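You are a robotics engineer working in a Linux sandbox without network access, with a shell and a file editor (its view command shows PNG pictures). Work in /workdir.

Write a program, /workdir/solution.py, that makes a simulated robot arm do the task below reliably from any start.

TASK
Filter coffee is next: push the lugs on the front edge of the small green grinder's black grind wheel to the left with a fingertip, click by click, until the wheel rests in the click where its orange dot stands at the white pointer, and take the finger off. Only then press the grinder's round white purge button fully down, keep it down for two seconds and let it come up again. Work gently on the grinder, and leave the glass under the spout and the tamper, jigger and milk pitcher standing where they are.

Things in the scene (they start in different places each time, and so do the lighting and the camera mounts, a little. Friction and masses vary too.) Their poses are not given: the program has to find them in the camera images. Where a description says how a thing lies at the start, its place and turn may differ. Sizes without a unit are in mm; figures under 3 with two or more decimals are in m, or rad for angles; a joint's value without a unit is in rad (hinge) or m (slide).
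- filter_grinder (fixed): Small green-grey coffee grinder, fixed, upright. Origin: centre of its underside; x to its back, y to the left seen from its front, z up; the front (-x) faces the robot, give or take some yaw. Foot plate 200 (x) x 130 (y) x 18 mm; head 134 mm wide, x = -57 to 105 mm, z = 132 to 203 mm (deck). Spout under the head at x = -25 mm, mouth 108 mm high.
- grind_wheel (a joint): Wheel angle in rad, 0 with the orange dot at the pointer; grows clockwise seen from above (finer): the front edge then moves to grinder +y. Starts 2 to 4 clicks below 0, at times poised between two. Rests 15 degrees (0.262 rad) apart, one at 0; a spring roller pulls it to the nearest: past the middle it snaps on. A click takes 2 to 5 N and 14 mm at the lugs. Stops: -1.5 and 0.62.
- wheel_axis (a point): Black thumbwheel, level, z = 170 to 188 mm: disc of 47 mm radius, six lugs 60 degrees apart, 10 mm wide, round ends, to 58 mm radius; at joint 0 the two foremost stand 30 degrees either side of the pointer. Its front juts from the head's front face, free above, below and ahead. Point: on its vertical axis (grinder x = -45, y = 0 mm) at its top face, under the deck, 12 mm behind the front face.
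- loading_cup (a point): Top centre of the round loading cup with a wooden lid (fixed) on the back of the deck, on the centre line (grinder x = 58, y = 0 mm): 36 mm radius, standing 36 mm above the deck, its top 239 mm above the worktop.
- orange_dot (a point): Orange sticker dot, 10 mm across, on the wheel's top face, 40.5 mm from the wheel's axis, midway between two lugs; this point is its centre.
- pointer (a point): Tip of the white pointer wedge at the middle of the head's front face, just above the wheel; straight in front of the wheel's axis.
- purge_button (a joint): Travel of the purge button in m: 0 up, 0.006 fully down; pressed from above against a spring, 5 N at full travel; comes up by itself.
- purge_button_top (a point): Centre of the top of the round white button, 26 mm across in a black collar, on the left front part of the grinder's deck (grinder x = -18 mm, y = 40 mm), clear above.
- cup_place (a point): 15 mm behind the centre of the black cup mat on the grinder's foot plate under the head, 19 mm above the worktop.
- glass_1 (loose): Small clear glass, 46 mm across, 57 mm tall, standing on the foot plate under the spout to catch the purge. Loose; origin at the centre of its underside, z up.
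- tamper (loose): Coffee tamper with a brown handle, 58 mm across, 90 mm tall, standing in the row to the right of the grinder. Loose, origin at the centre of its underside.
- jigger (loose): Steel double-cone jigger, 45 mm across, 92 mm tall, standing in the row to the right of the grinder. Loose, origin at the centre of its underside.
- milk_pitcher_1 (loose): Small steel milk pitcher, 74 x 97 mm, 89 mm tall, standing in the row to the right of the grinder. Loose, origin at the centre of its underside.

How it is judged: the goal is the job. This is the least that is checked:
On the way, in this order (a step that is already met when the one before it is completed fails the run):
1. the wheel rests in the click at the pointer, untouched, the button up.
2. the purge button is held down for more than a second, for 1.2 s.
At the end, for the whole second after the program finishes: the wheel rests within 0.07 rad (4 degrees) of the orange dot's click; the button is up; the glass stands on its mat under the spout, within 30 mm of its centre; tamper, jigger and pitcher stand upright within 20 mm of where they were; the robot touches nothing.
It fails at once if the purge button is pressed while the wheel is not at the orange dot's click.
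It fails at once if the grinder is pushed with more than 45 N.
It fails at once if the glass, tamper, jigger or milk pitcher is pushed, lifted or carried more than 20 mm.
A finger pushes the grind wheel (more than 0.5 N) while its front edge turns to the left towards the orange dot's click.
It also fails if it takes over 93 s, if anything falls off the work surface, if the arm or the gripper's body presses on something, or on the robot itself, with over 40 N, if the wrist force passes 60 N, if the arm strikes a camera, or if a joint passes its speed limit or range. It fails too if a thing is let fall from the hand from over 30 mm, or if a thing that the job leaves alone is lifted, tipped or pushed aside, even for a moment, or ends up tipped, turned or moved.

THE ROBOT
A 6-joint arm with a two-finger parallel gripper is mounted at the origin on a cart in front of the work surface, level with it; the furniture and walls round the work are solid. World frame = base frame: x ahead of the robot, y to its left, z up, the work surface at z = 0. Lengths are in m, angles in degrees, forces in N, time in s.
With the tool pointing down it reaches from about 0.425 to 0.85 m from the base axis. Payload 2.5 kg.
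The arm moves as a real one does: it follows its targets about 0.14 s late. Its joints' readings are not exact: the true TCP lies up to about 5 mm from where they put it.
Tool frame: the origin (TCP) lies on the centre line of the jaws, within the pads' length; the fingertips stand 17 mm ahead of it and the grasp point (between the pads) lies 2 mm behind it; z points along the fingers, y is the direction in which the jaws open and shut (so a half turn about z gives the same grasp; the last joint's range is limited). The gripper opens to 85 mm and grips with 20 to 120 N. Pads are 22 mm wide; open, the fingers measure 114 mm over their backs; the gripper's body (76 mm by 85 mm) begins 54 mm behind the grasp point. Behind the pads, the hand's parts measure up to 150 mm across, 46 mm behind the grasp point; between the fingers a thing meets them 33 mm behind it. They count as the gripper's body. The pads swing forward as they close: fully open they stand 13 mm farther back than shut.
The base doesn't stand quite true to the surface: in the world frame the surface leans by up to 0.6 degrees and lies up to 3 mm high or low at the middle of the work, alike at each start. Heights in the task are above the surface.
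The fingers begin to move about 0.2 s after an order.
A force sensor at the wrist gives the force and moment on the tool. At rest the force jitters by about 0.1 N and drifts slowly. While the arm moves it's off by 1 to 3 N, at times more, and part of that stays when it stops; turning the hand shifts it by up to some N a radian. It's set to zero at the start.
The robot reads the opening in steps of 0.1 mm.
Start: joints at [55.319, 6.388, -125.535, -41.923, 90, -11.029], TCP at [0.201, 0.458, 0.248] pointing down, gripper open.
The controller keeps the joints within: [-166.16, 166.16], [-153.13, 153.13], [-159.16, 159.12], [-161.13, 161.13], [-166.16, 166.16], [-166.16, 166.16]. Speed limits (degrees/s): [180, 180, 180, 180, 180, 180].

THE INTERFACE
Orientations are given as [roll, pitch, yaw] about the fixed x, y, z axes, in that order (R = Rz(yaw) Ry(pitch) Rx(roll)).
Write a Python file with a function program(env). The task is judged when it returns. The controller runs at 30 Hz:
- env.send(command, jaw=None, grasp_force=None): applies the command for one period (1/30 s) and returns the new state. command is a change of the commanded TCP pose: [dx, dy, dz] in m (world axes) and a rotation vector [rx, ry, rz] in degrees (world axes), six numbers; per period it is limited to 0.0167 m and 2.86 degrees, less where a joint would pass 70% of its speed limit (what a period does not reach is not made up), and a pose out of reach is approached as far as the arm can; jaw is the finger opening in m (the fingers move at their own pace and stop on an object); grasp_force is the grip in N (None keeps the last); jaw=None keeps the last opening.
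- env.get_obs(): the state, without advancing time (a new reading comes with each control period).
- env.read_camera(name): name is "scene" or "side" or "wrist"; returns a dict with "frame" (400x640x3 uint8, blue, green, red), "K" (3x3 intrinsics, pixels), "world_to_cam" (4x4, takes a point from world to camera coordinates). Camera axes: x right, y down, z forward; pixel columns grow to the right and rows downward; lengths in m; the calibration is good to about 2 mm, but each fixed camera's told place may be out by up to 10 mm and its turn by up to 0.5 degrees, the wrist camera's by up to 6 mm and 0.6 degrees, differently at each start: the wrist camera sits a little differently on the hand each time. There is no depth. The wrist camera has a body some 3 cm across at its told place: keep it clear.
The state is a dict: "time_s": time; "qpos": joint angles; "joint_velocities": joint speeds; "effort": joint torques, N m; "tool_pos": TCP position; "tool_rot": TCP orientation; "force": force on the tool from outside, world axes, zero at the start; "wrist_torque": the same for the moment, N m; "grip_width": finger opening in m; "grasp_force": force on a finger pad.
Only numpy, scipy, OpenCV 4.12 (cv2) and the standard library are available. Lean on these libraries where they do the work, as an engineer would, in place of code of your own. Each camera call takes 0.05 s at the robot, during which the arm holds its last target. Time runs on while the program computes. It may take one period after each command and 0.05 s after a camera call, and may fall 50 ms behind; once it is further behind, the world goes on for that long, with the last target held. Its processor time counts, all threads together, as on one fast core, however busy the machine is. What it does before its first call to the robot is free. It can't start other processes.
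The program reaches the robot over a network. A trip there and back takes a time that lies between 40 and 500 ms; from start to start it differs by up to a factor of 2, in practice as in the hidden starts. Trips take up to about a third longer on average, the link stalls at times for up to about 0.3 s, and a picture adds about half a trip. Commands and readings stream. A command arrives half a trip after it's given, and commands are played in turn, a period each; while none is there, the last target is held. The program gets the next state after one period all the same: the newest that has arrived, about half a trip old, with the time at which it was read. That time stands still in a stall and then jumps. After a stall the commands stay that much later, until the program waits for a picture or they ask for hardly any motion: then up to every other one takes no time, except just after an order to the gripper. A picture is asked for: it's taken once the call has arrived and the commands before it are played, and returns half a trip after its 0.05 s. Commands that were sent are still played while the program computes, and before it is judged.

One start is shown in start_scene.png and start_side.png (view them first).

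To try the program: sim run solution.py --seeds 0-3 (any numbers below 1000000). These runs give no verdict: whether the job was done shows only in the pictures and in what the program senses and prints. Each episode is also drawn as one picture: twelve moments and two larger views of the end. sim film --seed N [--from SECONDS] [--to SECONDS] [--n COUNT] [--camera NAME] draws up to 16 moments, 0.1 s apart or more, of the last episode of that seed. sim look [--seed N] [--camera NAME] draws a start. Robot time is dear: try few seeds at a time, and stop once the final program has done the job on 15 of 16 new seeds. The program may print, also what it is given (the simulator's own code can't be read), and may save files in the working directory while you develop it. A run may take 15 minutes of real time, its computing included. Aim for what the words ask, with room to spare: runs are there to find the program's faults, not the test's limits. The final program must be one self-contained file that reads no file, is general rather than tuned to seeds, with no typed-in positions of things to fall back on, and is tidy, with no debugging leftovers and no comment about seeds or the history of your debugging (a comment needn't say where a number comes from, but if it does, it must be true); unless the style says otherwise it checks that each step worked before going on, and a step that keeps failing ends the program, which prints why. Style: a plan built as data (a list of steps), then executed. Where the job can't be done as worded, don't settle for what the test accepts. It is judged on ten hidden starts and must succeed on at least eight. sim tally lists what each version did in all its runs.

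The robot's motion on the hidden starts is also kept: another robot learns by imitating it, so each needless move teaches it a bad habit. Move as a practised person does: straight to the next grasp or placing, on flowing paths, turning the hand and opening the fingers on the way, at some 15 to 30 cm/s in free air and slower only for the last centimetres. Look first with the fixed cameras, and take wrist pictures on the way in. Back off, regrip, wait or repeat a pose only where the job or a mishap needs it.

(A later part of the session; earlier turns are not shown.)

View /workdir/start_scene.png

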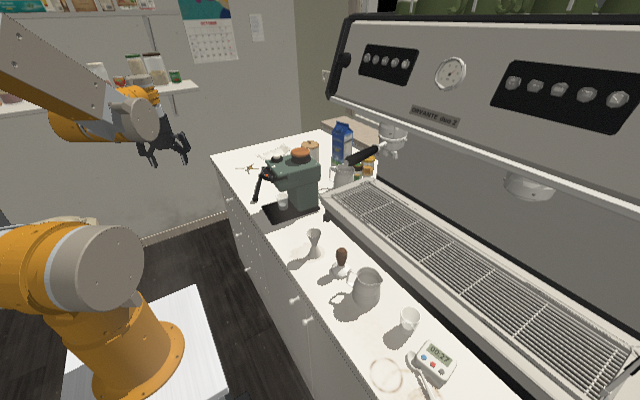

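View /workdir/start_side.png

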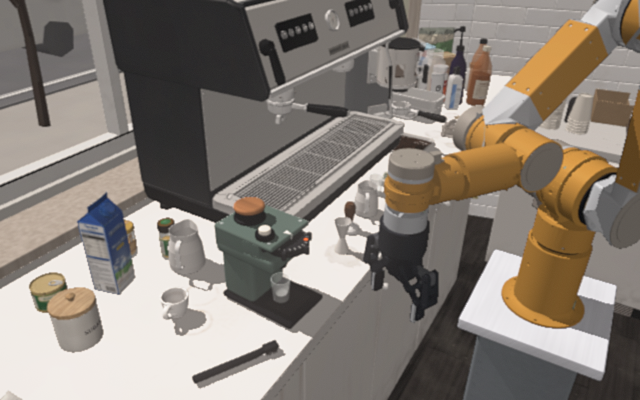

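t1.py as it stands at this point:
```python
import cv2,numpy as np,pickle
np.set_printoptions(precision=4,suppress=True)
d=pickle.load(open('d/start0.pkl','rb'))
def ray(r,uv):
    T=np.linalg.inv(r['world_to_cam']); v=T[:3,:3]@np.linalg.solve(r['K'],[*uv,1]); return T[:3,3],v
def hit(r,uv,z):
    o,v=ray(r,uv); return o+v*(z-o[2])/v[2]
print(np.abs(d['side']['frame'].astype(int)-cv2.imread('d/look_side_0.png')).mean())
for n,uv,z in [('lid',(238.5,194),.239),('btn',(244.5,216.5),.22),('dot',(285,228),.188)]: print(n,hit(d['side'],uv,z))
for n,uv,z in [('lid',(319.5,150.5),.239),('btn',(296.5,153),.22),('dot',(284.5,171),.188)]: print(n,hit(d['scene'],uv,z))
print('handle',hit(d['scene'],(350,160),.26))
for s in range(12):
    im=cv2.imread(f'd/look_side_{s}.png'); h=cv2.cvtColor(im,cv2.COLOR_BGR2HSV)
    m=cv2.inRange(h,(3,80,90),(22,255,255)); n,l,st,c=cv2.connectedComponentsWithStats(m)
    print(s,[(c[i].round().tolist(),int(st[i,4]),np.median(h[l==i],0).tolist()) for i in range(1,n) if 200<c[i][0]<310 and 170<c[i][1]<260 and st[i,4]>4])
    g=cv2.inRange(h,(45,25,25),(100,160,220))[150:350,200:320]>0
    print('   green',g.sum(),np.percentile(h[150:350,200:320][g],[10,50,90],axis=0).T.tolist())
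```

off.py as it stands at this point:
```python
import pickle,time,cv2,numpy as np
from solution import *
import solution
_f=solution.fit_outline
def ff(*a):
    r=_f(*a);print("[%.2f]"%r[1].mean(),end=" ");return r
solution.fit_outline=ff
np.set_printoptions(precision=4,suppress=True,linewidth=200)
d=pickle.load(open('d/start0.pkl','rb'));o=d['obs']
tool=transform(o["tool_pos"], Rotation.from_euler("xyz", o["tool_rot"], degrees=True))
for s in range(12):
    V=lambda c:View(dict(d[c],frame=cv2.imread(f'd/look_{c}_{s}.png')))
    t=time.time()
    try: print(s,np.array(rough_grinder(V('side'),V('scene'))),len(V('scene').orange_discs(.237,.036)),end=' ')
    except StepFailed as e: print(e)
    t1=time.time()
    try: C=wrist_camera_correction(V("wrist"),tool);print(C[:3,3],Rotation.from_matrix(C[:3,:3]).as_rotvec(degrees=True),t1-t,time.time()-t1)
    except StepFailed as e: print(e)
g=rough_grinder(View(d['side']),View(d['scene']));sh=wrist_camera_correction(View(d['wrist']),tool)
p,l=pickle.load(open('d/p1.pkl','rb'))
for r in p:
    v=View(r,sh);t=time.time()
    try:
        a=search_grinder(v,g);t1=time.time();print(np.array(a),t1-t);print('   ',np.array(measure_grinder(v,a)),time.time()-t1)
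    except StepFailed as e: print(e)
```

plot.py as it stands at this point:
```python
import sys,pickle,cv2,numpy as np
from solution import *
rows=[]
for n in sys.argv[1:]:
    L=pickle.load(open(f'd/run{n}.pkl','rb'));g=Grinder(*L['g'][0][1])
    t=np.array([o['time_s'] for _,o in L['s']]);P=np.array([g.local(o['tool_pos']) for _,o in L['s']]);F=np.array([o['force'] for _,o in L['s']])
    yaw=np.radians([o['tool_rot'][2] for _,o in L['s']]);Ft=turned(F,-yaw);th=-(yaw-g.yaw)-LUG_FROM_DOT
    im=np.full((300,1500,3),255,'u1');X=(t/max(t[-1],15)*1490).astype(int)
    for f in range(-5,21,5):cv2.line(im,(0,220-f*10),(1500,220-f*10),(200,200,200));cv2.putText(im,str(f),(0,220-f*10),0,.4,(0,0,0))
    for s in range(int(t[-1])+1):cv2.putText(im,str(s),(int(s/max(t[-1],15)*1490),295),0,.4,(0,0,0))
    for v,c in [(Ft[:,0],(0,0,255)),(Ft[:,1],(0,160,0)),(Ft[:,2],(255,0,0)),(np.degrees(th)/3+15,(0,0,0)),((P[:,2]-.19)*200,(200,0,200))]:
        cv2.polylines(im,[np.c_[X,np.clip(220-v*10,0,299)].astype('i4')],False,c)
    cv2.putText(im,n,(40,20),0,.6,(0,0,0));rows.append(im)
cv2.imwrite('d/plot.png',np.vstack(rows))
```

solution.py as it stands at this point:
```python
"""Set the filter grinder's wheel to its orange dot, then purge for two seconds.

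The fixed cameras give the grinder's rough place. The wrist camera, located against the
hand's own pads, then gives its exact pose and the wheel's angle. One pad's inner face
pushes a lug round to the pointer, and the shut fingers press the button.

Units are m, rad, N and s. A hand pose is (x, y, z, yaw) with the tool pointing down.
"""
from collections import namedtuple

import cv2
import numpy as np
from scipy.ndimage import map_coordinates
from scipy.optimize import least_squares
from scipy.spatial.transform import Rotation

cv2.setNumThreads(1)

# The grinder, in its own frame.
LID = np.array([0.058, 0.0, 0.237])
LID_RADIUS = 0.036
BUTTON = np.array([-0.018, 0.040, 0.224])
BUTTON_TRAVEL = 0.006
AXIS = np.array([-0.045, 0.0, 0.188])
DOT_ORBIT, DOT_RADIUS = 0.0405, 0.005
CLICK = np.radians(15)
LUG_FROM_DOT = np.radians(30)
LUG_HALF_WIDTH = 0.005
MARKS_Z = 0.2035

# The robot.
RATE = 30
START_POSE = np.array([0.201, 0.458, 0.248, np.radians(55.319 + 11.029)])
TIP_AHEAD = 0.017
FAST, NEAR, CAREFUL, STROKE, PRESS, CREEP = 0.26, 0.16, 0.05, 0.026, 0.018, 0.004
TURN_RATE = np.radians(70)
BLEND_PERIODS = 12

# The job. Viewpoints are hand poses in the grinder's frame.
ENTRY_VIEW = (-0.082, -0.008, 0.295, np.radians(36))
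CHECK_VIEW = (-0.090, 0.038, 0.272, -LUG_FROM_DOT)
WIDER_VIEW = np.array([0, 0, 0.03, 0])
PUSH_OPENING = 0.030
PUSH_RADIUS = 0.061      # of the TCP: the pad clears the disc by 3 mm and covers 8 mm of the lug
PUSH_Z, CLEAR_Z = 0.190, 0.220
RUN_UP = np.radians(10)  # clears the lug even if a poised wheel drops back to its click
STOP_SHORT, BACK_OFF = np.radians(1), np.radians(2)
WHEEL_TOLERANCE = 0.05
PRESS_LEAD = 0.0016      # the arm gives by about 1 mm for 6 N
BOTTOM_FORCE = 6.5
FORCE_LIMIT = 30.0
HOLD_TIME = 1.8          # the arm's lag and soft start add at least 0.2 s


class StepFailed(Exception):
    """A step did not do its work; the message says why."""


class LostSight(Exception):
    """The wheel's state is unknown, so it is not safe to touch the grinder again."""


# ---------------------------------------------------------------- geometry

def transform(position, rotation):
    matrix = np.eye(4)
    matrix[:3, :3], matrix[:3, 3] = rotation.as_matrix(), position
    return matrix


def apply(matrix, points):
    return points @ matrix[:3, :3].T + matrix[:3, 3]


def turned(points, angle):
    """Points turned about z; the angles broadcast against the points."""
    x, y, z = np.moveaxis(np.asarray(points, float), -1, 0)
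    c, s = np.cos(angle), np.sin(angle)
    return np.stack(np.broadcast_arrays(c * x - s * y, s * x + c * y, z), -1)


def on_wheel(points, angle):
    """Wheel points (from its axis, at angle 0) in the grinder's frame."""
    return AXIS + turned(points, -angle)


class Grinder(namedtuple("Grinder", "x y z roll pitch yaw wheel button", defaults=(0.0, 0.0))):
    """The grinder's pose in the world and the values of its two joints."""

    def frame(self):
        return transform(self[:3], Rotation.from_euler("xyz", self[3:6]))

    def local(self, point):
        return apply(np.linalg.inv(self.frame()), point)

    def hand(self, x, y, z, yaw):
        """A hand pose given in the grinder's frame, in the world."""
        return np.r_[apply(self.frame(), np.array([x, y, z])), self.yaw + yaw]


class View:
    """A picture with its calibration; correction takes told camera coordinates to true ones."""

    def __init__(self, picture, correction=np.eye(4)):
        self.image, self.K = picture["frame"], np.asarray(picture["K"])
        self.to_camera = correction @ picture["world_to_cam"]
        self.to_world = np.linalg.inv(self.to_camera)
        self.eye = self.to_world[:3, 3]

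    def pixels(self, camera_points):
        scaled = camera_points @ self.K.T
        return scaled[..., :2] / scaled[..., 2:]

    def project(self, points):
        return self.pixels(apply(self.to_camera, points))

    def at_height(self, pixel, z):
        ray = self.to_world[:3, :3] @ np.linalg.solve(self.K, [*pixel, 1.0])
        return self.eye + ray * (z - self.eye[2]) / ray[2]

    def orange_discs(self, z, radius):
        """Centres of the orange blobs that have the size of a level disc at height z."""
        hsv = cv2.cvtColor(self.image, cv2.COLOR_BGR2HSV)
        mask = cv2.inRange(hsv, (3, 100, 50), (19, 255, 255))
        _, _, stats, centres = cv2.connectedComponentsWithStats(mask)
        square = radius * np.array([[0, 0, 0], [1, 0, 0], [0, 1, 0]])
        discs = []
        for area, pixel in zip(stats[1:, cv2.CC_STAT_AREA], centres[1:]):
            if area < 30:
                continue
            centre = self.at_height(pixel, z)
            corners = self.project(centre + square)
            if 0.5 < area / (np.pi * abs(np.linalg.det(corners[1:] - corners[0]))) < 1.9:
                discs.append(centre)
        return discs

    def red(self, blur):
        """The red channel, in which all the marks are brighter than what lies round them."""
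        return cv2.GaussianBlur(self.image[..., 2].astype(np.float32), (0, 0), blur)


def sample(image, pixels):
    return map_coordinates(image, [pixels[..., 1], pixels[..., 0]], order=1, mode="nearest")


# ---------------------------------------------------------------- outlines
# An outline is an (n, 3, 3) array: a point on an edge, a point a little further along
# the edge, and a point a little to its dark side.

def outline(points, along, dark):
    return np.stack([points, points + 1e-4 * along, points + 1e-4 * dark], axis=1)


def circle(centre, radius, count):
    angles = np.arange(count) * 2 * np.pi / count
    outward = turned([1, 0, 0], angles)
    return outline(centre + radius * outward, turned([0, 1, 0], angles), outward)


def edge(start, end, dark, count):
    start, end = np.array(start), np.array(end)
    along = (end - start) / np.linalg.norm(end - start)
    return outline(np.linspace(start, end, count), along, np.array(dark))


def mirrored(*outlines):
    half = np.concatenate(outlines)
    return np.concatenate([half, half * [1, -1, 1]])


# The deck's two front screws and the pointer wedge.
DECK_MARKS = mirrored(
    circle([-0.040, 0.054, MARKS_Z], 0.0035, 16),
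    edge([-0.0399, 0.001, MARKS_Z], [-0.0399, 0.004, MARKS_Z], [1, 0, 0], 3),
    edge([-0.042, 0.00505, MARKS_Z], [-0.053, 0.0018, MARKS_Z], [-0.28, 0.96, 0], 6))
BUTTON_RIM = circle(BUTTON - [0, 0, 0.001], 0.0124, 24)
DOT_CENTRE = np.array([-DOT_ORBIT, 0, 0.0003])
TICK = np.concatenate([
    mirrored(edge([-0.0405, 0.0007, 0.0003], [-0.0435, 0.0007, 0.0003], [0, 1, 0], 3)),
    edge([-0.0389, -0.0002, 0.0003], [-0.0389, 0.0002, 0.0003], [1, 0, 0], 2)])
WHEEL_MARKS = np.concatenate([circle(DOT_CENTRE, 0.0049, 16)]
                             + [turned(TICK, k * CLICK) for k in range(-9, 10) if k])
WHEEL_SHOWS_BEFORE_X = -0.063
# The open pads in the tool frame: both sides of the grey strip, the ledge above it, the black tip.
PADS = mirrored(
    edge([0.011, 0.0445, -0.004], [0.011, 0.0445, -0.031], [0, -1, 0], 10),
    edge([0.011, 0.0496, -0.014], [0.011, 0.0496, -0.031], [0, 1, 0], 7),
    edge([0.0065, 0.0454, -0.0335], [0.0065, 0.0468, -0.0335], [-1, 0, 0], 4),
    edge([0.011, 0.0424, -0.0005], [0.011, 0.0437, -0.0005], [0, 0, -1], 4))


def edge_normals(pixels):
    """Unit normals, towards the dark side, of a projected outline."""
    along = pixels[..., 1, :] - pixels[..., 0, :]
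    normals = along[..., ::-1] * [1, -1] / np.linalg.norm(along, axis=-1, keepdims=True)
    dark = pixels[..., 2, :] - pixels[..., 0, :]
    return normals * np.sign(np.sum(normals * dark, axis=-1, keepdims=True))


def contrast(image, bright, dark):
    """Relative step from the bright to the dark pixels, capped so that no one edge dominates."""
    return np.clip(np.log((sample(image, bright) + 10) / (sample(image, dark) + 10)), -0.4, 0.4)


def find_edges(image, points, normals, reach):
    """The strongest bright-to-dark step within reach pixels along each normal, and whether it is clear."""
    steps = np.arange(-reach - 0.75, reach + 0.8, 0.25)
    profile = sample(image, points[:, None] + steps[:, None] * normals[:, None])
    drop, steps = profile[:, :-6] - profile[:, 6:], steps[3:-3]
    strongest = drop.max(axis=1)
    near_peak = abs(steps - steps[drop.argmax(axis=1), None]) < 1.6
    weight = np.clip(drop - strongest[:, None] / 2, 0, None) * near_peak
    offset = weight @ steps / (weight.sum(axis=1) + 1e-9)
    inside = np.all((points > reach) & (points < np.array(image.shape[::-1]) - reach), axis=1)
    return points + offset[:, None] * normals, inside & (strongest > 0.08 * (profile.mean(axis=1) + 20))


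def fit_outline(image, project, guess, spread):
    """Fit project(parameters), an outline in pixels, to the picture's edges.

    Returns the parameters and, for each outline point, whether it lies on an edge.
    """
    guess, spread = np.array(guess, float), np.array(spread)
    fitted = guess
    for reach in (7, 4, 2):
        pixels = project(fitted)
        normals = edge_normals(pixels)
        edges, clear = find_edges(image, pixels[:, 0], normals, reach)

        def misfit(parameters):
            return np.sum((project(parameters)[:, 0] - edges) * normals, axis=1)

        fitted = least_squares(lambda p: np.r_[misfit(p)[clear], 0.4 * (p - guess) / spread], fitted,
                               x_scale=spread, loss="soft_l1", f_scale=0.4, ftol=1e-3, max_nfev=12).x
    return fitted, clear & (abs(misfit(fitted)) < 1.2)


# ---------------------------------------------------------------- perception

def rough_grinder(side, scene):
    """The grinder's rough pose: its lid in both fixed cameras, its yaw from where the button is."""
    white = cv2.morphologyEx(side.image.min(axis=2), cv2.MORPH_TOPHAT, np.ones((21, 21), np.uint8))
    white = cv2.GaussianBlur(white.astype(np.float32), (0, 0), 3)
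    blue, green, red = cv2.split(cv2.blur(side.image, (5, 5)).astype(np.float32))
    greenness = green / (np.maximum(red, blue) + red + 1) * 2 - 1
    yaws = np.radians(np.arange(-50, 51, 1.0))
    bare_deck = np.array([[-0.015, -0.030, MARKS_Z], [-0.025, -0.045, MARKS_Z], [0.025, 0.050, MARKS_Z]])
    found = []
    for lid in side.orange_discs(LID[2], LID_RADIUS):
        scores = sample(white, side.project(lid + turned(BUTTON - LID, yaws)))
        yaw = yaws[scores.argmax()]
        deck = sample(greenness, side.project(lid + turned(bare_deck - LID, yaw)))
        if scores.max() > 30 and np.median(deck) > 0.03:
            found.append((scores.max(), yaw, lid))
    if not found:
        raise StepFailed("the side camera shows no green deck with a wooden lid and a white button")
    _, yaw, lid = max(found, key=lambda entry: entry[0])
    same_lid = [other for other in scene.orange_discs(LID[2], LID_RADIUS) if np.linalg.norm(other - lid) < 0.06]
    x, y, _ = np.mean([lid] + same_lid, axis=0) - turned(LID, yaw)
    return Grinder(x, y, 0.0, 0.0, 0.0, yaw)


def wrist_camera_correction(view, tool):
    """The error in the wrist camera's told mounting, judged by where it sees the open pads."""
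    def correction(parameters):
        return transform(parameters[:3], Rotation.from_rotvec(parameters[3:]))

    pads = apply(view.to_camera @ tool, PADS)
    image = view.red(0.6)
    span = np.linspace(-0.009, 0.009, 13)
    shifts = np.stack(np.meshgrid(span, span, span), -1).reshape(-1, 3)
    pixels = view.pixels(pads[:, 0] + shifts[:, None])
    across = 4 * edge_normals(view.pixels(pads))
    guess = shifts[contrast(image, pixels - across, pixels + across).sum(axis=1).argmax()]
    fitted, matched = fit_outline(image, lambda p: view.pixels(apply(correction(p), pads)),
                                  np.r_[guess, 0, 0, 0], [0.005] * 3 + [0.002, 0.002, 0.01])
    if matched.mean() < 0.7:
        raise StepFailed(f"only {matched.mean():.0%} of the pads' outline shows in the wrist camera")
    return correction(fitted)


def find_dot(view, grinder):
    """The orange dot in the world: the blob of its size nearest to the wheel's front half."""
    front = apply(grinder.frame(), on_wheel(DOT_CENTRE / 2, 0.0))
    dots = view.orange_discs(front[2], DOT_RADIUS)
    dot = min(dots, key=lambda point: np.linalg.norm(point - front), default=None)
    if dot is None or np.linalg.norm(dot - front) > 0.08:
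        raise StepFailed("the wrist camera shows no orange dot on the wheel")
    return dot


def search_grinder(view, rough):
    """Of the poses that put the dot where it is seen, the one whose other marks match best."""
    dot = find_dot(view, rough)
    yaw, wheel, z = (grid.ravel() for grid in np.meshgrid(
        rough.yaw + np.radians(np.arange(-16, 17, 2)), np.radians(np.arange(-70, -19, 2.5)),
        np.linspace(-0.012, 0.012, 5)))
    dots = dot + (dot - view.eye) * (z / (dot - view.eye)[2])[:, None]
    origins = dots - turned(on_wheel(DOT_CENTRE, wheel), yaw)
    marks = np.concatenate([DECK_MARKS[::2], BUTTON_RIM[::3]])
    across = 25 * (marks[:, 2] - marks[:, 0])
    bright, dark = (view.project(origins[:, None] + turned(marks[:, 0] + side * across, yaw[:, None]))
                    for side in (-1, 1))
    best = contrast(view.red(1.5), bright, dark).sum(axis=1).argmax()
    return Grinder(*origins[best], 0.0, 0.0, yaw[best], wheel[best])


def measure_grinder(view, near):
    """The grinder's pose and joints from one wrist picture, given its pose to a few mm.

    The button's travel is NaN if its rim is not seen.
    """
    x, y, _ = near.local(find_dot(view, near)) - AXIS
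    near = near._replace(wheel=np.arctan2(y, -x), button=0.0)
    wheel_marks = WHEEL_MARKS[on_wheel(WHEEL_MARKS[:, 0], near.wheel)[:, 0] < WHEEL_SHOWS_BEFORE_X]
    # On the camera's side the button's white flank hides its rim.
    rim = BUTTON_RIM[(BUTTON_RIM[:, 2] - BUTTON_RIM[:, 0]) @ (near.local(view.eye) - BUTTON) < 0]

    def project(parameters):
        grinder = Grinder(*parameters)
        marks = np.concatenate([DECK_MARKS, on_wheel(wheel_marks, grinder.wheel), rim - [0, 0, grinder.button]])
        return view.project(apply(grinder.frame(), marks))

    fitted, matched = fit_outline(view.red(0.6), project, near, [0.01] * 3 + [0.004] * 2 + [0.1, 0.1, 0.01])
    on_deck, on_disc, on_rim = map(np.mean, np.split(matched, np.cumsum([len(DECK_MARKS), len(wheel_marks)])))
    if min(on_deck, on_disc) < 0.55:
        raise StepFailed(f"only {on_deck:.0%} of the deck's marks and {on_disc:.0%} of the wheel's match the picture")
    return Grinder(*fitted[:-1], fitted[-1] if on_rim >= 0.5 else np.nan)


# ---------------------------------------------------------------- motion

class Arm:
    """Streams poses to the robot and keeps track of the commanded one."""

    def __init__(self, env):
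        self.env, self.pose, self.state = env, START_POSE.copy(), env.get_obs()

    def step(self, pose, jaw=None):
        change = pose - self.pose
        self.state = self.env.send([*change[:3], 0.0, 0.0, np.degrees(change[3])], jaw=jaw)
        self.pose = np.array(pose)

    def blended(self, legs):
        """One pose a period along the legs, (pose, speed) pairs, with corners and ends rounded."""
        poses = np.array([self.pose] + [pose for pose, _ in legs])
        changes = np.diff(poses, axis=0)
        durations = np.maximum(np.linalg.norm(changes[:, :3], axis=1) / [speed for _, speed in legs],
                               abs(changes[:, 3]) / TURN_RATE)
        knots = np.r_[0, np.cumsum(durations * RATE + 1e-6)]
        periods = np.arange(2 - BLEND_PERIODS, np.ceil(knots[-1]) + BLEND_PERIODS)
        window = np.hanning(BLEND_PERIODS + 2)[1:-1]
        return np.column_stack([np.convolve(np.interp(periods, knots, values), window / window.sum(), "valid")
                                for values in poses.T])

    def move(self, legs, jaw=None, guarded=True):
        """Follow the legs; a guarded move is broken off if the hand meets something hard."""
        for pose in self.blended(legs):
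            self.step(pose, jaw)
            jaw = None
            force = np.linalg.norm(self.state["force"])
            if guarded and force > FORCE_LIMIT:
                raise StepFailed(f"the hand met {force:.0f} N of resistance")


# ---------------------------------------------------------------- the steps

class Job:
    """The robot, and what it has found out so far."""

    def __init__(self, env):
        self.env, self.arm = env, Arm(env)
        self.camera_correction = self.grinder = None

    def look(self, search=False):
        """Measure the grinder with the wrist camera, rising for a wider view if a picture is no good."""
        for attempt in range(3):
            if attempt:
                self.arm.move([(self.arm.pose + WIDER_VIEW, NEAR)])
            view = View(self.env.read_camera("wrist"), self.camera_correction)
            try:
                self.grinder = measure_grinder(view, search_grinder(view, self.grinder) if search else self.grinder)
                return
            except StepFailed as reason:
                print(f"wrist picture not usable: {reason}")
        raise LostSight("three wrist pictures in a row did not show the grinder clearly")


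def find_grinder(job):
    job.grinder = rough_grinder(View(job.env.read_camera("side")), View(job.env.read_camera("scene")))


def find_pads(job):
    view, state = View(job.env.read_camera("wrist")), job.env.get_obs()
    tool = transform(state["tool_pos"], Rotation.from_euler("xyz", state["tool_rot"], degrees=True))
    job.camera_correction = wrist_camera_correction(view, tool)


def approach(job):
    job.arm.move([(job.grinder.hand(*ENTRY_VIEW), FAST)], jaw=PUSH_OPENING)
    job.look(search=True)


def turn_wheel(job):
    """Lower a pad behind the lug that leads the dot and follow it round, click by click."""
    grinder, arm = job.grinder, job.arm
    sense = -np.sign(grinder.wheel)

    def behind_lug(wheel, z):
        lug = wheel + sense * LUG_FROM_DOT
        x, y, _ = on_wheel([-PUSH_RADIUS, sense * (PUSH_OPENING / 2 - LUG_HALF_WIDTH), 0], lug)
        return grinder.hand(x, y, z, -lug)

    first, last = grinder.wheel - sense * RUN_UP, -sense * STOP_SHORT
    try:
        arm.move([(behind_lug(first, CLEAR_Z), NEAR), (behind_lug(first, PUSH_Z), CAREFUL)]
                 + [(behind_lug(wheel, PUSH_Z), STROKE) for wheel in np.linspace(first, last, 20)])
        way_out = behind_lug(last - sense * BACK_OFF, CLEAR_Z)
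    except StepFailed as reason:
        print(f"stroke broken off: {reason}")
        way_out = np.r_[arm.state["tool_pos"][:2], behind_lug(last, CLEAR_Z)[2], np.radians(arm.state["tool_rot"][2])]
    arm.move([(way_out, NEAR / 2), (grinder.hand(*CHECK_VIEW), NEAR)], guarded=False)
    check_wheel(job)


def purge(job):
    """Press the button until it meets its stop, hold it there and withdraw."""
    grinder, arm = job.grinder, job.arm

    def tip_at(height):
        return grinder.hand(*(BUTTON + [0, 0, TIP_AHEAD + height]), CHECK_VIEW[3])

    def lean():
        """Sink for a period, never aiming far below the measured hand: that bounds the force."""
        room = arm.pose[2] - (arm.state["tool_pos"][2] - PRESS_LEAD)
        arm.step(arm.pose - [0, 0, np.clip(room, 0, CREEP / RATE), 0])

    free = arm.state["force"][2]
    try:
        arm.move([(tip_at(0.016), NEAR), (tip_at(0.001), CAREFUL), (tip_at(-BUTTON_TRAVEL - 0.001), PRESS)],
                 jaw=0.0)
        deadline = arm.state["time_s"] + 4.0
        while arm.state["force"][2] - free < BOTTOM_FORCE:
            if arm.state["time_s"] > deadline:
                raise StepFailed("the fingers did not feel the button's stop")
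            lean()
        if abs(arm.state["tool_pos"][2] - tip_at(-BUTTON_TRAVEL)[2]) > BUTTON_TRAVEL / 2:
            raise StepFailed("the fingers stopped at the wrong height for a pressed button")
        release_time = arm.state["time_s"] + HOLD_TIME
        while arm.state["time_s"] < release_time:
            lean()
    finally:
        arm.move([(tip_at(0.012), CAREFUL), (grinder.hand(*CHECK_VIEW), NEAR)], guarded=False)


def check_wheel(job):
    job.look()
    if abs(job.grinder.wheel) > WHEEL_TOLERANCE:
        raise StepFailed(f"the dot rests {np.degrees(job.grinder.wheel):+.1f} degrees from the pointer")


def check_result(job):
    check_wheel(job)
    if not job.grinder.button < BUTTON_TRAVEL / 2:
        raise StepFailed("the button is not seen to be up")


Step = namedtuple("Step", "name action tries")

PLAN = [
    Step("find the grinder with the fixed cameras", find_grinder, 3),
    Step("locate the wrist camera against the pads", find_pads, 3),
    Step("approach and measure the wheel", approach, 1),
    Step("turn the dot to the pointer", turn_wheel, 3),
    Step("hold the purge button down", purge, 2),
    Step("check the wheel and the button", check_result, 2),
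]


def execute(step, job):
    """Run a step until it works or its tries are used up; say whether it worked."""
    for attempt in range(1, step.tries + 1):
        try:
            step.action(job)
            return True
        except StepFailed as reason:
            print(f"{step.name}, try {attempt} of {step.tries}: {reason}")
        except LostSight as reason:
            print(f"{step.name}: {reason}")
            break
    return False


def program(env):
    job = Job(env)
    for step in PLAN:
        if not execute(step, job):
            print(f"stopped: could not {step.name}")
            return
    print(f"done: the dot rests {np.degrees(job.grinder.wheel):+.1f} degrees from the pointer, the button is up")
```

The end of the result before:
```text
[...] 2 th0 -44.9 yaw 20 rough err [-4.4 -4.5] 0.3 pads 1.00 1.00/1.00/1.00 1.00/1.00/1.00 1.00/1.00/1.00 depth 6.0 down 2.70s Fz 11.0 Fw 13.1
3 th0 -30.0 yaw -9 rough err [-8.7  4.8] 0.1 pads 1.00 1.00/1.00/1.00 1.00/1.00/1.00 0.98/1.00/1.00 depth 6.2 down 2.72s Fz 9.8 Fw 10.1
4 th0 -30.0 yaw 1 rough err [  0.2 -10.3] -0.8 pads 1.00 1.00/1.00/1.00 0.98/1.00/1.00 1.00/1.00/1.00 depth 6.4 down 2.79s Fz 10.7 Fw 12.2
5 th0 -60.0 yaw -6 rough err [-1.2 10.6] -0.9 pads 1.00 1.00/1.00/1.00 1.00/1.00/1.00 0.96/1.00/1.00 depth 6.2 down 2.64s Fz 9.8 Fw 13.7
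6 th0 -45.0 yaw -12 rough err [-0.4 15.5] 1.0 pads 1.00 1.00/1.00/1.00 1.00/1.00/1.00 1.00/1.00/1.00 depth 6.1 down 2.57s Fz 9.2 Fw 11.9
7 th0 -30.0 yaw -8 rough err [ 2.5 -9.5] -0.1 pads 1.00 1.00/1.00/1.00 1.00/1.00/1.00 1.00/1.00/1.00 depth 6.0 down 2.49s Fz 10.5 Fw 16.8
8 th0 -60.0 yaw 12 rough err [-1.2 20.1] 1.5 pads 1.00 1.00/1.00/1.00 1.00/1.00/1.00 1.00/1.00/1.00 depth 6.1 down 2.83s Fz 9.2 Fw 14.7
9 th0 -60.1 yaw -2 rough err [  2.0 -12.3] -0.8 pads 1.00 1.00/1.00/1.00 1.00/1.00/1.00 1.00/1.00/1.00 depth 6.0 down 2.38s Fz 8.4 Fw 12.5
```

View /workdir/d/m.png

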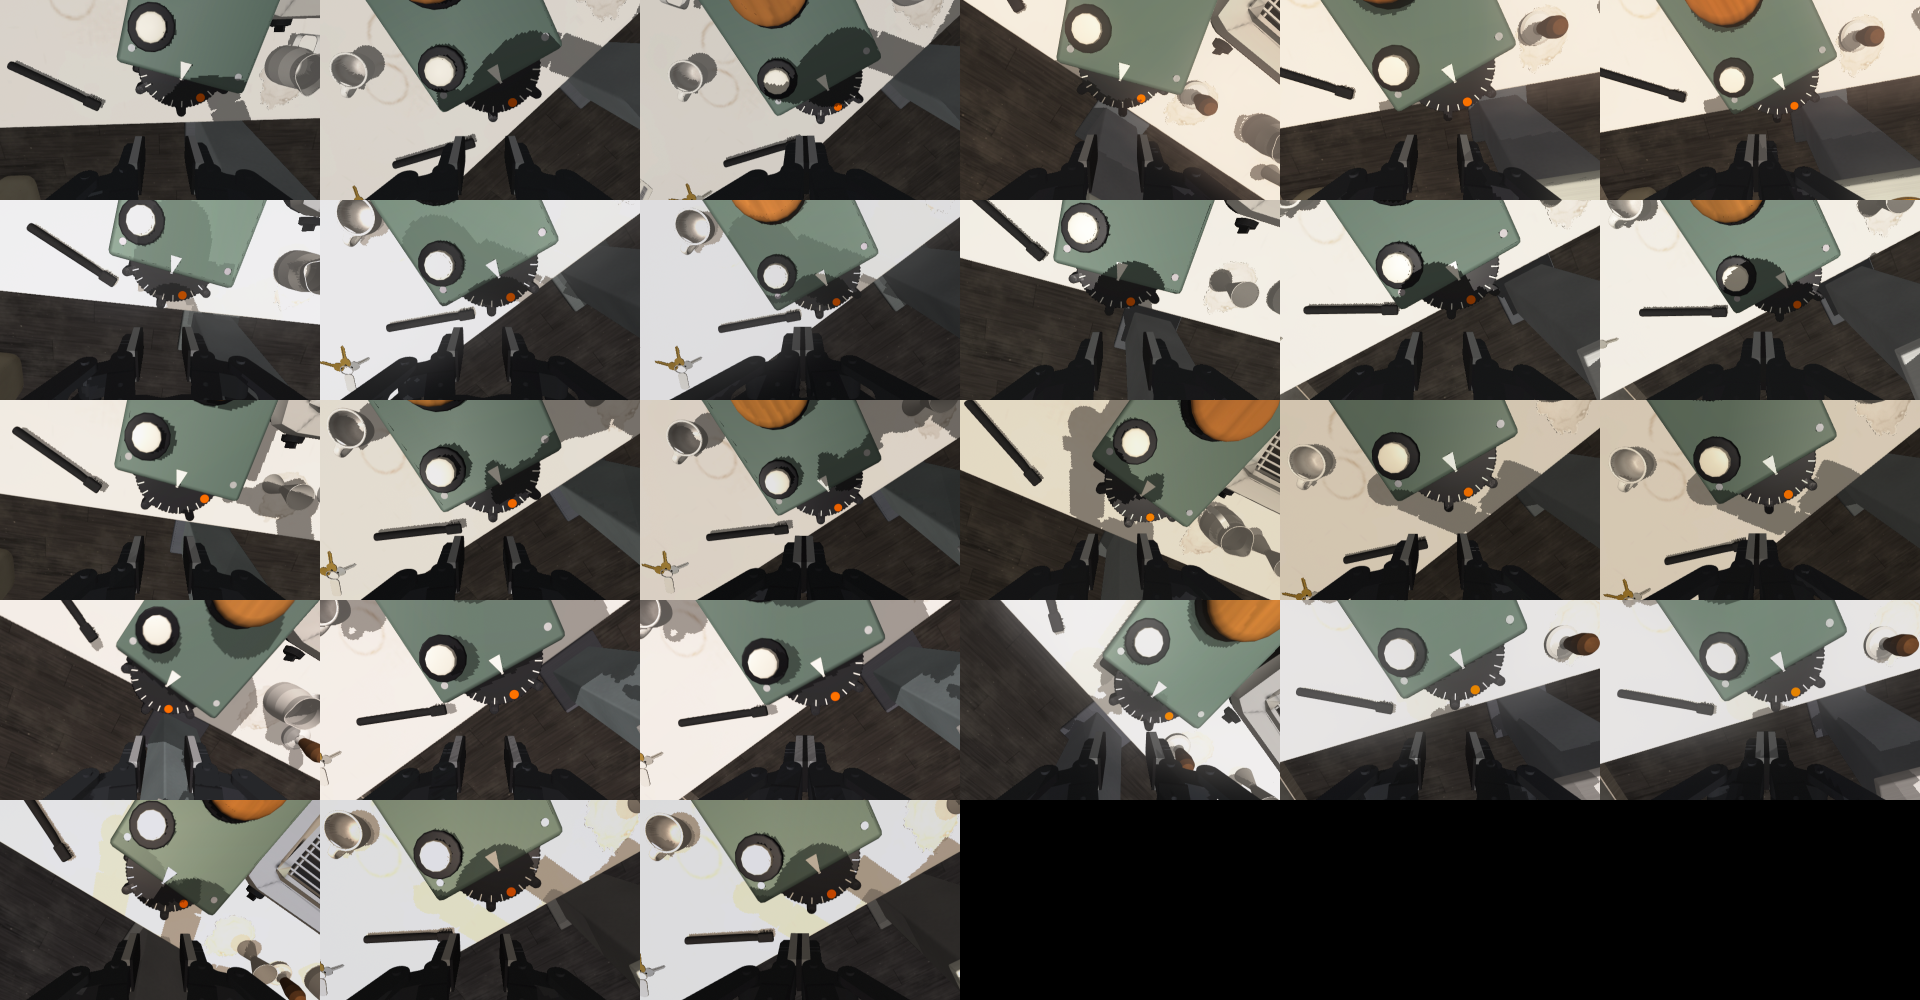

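```bash
cd /workdir; for s in $(seq 12 51); do for c in side scene wrist; do p=$(sim look --seed $s --camera $c | awk '{print $2}'); mv $p d/look_${c}_$s.png; done; done
cat > off2.py <<'E'
import pickle,cv2,numpy as np,solution
from solution import *
np.set_printoptions(precision=3,suppress=True,linewidth=200)
d=pickle.load(open('d/start0.pkl','rb'));o=d['obs']
tool=transform(o["tool_pos"], Rotation.from_euler("xyz", o["tool_rot"], degrees=True))
_f=solution.fit_outline;M=[]
def ff(*a):
    r=_f(*a);M.append(r[1]);return r
solution.fit_outline=ff
src=open('solution.py').read();src=src[src.index('def rough_grinder'):src.index('def wrist_camera_corr')].replace("        if scores.max() > 30","        print('(%.0f %.3f)'%(scores.max(),np.median(deck)),end='')\n        if scores.max() > 30").replace("    x, y, _ = np.mean","    print(' same',len(same_lid),end=' ')\n    x, y, _ = np.mean");exec(src)
for s in range(52):
    V=lambda c:View(dict(d[c],frame=cv2.imread(f'd/look_{c}_{s}.png')))
    print(s,end=' ')
    try: print(np.array(rough_grinder(V('side'),V('scene')))[[0,1,5]],end=' ')
    except StepFailed as e: print(e)
    try: C=wrist_camera_correction(V("wrist"),tool);print(C[:3,3]*1e3,M[-1].mean())
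    except StepFailed as e: print(e)
for n in range(10):
    L=pickle.load(open(f'd/run{n}.pkl','rb'))
    for p,(_,g) in zip(L['p'][3:],L['g']):
        v=View(p[2]);g=Grinder(*g);u=v.project(find_dot(v,g)).round().astype(int);print(cv2.cvtColor(v.image,cv2.COLOR_BGR2HSV)[u[1],u[0]],end=' ')
    print()
E
python3 off2.py
```

```text
0 (144 0.103) same 1 [ 0.585  0.31  -0.297] [ 1.986  4.773 -0.625] 1.0
1 (123 0.103) same 1 [0.514 0.271 0.349] [-4.228  3.799 -0.13 ] 1.0
2 (11 -0.014)(167 0.106) same 1 [ 0.557  0.334 -0.122] [0.766 5.541 2.198] 1.0
3 (149 0.106) same 1 [ 0.537  0.282 -0.07 ] [ 0.206  1.214 -2.261] 1.0
4 (126 0.106) same 1 [ 0.549  0.375 -0.175] [-0.268 -1.532  4.513] 1.0
5 (7 -0.140)(149 0.104) same 0 [ 0.525  0.288 -0.052] [ 1.543 -3.798  1.656] 1.0
6 (9 -0.027)(150 0.097) same 1 [0.547 0.284 0.017] [ 1.854  2.35  -3.941] 1.0
7 (9 -0.098)(173 0.113) same 0 [ 0.555  0.34  -0.279] [-1.941  1.037 -0.965] 1.0
8 (9 -0.109)(125 0.110) same 1 [ 0.562  0.272 -0.052] [-2.322  2.889 -0.654] 1.0
9 (123 0.090) same 1 [0.559 0.312 0.175] [ 2.242  2.746 -1.661] 1.0
10 (112 0.086) same 1 [ 0.595  0.281 -0.209] [-3.706  3.761  3.914] 1.0
11 (40 -0.017)(135 0.082) same 1 [ 0.517  0.288 -0.192] [1.527 5.465 3.353] 1.0
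12 (165 0.106) same 0 [ 0.532  0.372 -0.157] [ 0.116  0.211 -3.91 ] 1.0
13 (139 0.102) same 0 [ 0.538  0.345 -0.052] [ 2.902  3.315 -2.575] 1.0
14 (10 -0.087)(130 0.108) same 1 [0.511 0.316 0.349] [ 1.648  4.732 -0.277] 1.0
15 (161 0.121) same 1 [ 0.522  0.352 -0.279] [-5.313  0.92  -3.567] 1.0
16 (162 0.113) same 1 [0.572 0.329 0.   ] [-1.066  5.335 -2.111] 1.0
17 (142 0.110)(12 -0.035) same 0 [0.546 0.306 0.035] [-0.936 -0.897 -4.485] 1.0
18 (161 0.105) same 0 [ 0.525  0.334 -0.122] [ 0.954  6.423 -2.995] 1.0
19 (149 0.104) same 0 [ 0.566  0.355 -0.436] [-2.759  3.54   0.337] 1.0
20 (134 0.098) same 1 [ 0.475  0.319 -0.035] [ 0.162  1.029 -2.003] 1.0
21 (140 0.111) same 1 [ 0.558  0.35  -0.087] [-0.25  -0.301 -1.768] 1.0
22 (118 0.088) same 1 [0.516 0.313 0.192] [0.509 2.999 2.593] 1.0
23 (165 0.114) same 1 [ 0.557  0.327 -0.175] [ 0.492  3.196 -4.014] 1.0
24 (8 -0.019)(129 0.103) same 1 [0.483 0.329 0.052] [-4.805 -3.676  0.91 ] 1.0
25 (127 0.090) same 1 [ 0.555  0.257 -0.087] [-3.479  4.7    0.16 ] 1.0
26 (137 0.107) same 1 [0.505 0.321 0.087] [-0.859  5.896 -0.106] 1.0
27 (175 0.112) same 1 [ 0.575  0.336 -0.14 ] [3.288 0.926 2.095] 1.0
28 (165 0.102) same 1 [ 0.585  0.329 -0.367] [-2.835 -1.063  1.503] 1.0
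29 (132 0.094) same 1 [ 0.51   0.305 -0.052] [ 0.093  5.645 -1.89 ] 1.0
30 (132 0.096) same 1 [0.528 0.376 0.105] [0.334 5.18  3.192] 1.0
31 (125 0.118) same 1 [0.51  0.328 0.157] [ 4.22  -1.503 -1.205] 1.0
32 (136 0.109) same 1 [ 0.504  0.315 -0.035] [ 0.049  1.266 -2.401] 1.0
33 (9 -0.010)(137 0.095) same 1 [ 0.519  0.33  -0.052] [ 0.772 -4.245 -0.283] 1.0
34 (7 -0.088)(117 0.086) same 1 [ 0.521  0.277 -0.017] [-2.797  4.887  0.43 ] 1.0
35 (141 0.106) same 0 [0.535 0.325 0.227] [1.418 3.638 5.119] 1.0
36 (132 0.101) same 1 [0.557 0.31  0.035] [2.076 1.046 2.551] 1.0
37 (129 0.088) same 0 [0.501 0.378 0.052] [-1.46   2.455  4.139] 1.0
38 (137 0.104) same 1 [0.543 0.334 0.314] [ 1.335  4.747 -0.781] 1.0
39 (46 -0.002)(121 0.098) same 1 [0.567 0.307 0.   ] [ 2.515 -0.967 -0.323] 1.0
40 (6 -0.126)(157 0.093) same 0 [ 0.528  0.348 -0.401] [-3.922  0.764  4.927] 1.0
41 (105 0.087) same 1 [0.565 0.279 0.262] [-0.415 -1.531 -4.807] 1.0
42 (121 0.123) same 1 [0.534 0.327 0.227] [-2.749  2.357 -0.133] 1.0
43 (127 0.115) same 1 [0.527 0.269 0.122] [-0.216 -1.826 -2.139] 1.0
44 (109 0.085) same 1 [0.509 0.311 0.419] [-4.068  2.028 -3.385] 1.0
45 (153 0.096) same 0 [0.527 0.397 0.192] [-0.692  3.751  2.626] 1.0
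46 (6 -0.026)(118 0.095) same 1 [ 0.548  0.259 -0.07 ] [-0.664 -1.325 -1.28 ] 1.0
47 (169 0.098) same 0 [ 0.566  0.334 -0.297] [-1.573 -2.361  3.585] 1.0
48 (123 0.112) same 0 [0.53  0.292 0.209] [-3.515 -3.672  0.656] 1.0
49 (132 0.083) same 1 [ 0.551  0.275 -0.035] [ 2.053 -1.395 -1.086] 1.0
50 (11 -0.019)(137 0.096) same 1 [0.521 0.368 0.279] [ 3.623  1.091 -0.417] 1.0
51 (164 0.113) same 1 [ 0.495  0.284 -0.209] [-1.269 -1.262  4.474] 1.0
[ 12 255 121] [ 11 255 121] [ 13 255 238] 
[ 12 255 121] [ 11 255 121] [ 13 255 238] 
[ 15 255 250] [ 14 255 250] [ 14 255 250] 
[ 12 255 184] [ 12 255 173] [ 12 255 159] 
[ 12 255 129] [ 12 255 129] [ 12 255 129] 
[ 13 255 250] [ 13 255 240] [ 12 255 233] 
[ 16 255 245] [ 14 255 233] [ 14 255 235] 
[ 14 255 253] [ 14 255 253] [ 14 255 253] 
[ 17 244 240] [ 17 255 230] [ 17 255 229] 
[ 11 255 208] [ 11 255 195] [ 11 255 192]
```

```bash
cd /workdir; cat > off3.py <<'E'
import pickle,cv2,numpy as np
t=[]
for s in [5,7,12,13,17,18,19,35,37,40,45,47,48,2,6,9]:
    im=cv2.imread(f'd/look_scene_{s}.png')[125:185,280:350];h=cv2.cvtColor(im,cv2.COLOR_BGR2HSV)
    a=[im]+[cv2.cvtColor(cv2.inRange(h,lo,hi),cv2.COLOR_GRAY2BGR) for lo,hi in [((3,100,50),(19,255,255)),((3,105,50),(15,255,255))]]
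    t.append(cv2.resize(np.hstack(a),None,fx=2,fy=2,interpolation=0))
cv2.imwrite('d/m.png',np.vstack([np.hstack(t[i:i+4]) for i in range(0,16,4)]))
for c,box in dict(side=np.s_[165:225,205:290],scene=np.s_[140:175,280:345]).items():
    r=[]
    for s in range(52):
        h=cv2.cvtColor(cv2.imread(f'd/look_{c}_{s}.png')[box],cv2.COLOR_BGR2HSV);m=cv2.inRange(h,(3,90,50),(22,255,255));n,l,st,_=cv2.connectedComponentsWithStats(m);r.append(np.median(h[l==1+st[1:,4].argmax()],0))
    print(c,np.min(r,0),np.max(r,0))
E
python3 off3.py
```

View /workdir/d/m.png

```text
side [ 11. 125. 147.] [ 14. 149. 211.]
scene [ 11.  120.5 135. ] [ 15.  161.  204.5]
```

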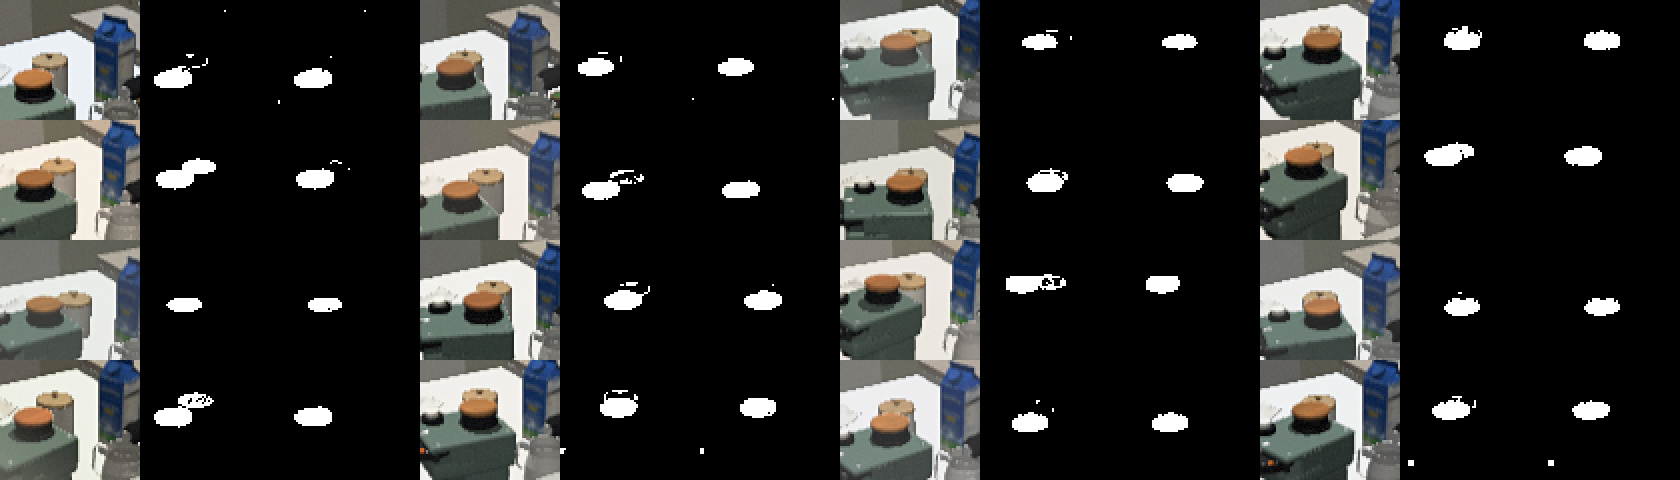

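```bash
cd /workdir; python3 - <<'E'
s=open('solution.py').read()
def rep(a,b):
    global s
    assert a in s,a
    s=s.replace(a,b)
rep("def orange_discs(self, z, radius):","def orange_discs(self, z, radius, max_hue):")
rep("(19, 255, 255)","(max_hue, 255, 255)")
rep("side.orange_discs(LID[2], LID_RADIUS)","side.orange_discs(LID[2], LID_RADIUS, max_hue=19)")
rep("    same_lid = [other for other in scene.orange_discs(LID[2], LID_RADIUS) if np.linalg.norm(other - lid) < 0.06]\n",
"""    # The scene camera has a yellower wooden lid right behind the grinder's.
    same_lid = [other for other in scene.orange_discs(LID[2], LID_RADIUS, max_hue=15)
                if np.linalg.norm(other - lid) < 0.06]
""")
rep("view.orange_discs(front[2], DOT_RADIUS)","view.orange_discs(front[2], DOT_RADIUS, max_hue=25)")
rep("ENTRY_VIEW = (-0.082, -0.008, 0.295,","ENTRY_VIEW = (-0.088, -0.012, 0.297,")
open('solution.py','w').write(s)
E
python3 ana.py 1 2 3 4 5 6 7 8 9 | cut -c1-60; cat solution.py wrap.txt > dev.py; sim run dev.py --seeds 100-107 | grep -v -e ' fit ' -e printed -e drawn; python3 ana.py $(seq 10 17)
```

View /workdir/d/m.png

```text
1 th0 -45.0 yaw -17 rough err [-9.8 12.3] -0.3 pads 1.00 0.9
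2 th0 -44.9 yaw 20 rough err [-4.4 -4.5] 0.3 pads 1.00 1.00/
3 th0 -30.0 yaw -9 rough err [-8.7  4.8] 0.1 pads 1.00 1.00/
4 th0 -30.0 yaw 1 rough err [ -1.5 -10.7] -0.8 pads 1.00 1.0
5 th0 -60.0 yaw -6 rough err [-2.0  9.1] -0.9 pads 1.00 1.00
6 th0 -45.0 yaw -12 rough err [-0.4 14.4] 1.0 pads 1.00 1.00
7 th0 -30.0 yaw -8 rough err [ 2.5 -9.5] -0.1 pads 1.00 1.00
8 th0 -60.0 yaw 12 rough err [-2.1 19.3] 1.5 pads 1.00 1.00/
9 th0 -60.1 yaw -2 rough err [  2.0 -12.3] -0.8 pads 1.00 1.
seed 100: ran (15.08 s, 0.18 s of it while the program computed)
  peaks (forces smoothed over 0.04 s; joint_speed as a share of its limit): {'wrist_N': 11.57, 'joint_speed': 0.23}
    done: the dot rests -0.0 degrees from the pointer, the button is up
    log 13
seed 101: ran (15.49 s)
  peaks (forces smoothed over 0.04 s; joint_speed as a share of its limit): {'wrist_N': 12.93, 'joint_speed': 0.33}
    done: the dot rests +0.0 degrees from the pointer, the button is up
    log 11
seed 102: ran (14.38 s)
  peaks (forces smoothed over 0.04 s; joint_speed as a share of its limit): {'wrist_N': 13.11, 'joint_speed': 0.32}
    done: the dot rests -0.0 degrees from the pointer, the button is up
    log 10
seed 103: ran (15.99 s)
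  peaks (forces smoothed over 0.04 s; joint_speed as a share of its limit): {'wrist_N': 11.56, 'joint_speed': 0.23}
    done: the dot rests -0.0 degrees from the pointer, the button is up
    log 12
seed 104: ran (15.14 s)
  peaks (forces smoothed over 0.04 s; joint_speed as a share of its limit): {'wrist_N': 12.23, 'joint_speed': 0.16}
    done: the dot rests +0.0 degrees from the pointer, the button is up
    log 14
seed 105: ran (15.57 s)
  peaks (forces smoothed over 0.04 s; joint_speed as a share of its limit): {'wrist_N': 12.62, 'joint_speed': 0.18}
    done: the dot rests -0.0 degrees from the pointer, the button is up
    log 16
seed 106: ran (16.35 s)
  peaks (forces smoothed over 0.04 s; joint_speed as a share of its limit): {'wrist_N': 11.45, 'joint_speed': 0.17}
    done: the dot rests -0.0 degrees from the pointer, the button is up
    log 17
seed 107: ran (16.52 s)
  peaks (forces smoothed over 0.04 s; joint_speed as a share of its limit): {'wrist_N': 13.58, 'joint_speed': 0.19}
    done: the dot rests +0.0 degrees from the pointer, the button is up
    log 15
8 run
10 th0 -30.0 yaw 3 rough err [-0.0 -7.1] -0.1 pads 1.00 0.96/1.00/0.64 1.00/1.00/1.00 1.00/1.00/1.00 depth 6.1 down 2.66s Fz 10.1 Fw 12.9
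11 th0 -29.9 yaw 15 rough err [-3.1 -9.4] 1.1 pads 1.00 1.00/1.00/0.64 1.00/1.00/1.00 1.00/1.00/1.00 depth 5.9 down 2.57s Fz 10.0 Fw 11.6
12 th0 -37.0 yaw 11 rough err [-8.9 -6.0] 0.1 pads 1.00 1.00/1.00/0.55 1.00/1.00/1.00 1.00/1.00/1.00 depth 5.9 down 2.90s Fz 8.9 Fw 12.4
13 th0 -37.6 yaw -14 rough err [2.3 8.2] 0.2 pads 1.00 1.00/1.00/1.00 1.00/1.00/1.00 1.00/1.00/1.00 depth 6.1 down 2.73s Fz 8.9 Fw 13.3
14 th0 -45.0 yaw -7 rough err [-7.6 -9.4] -0.4 pads 1.00 1.00/0.99/0.36 1.00/1.00/1.00 1.00/1.00/1.00 depth 5.9 down 2.53s Fz 8.8 Fw 15.4
15 th0 -60.0 yaw 9 rough err [-2.1 -9.7] 0.4 pads 1.00 1.00/1.00/0.55 1.00/1.00/1.00 1.00/1.00/1.00 depth 6.2 down 2.75s Fz 10.4 Fw 14.0
16 th0 -45.0 yaw 2 rough err [-0.6  2.1] -1.0 pads 1.00 1.00/1.00/1.00 1.00/1.00/1.00 1.00/1.00/1.00 depth 6.2 down 2.74s Fz 10.0 Fw 13.3
17 th0 -52.0 yaw -1 rough err [ 2.6 -0.5] 0.2 pads 1.00 1.00/1.00/1.00 1.00/1.00/1.00 1.00/1.00/1.00 depth 6.0 down 2.54s Fz 9.3 Fw 14.3
```

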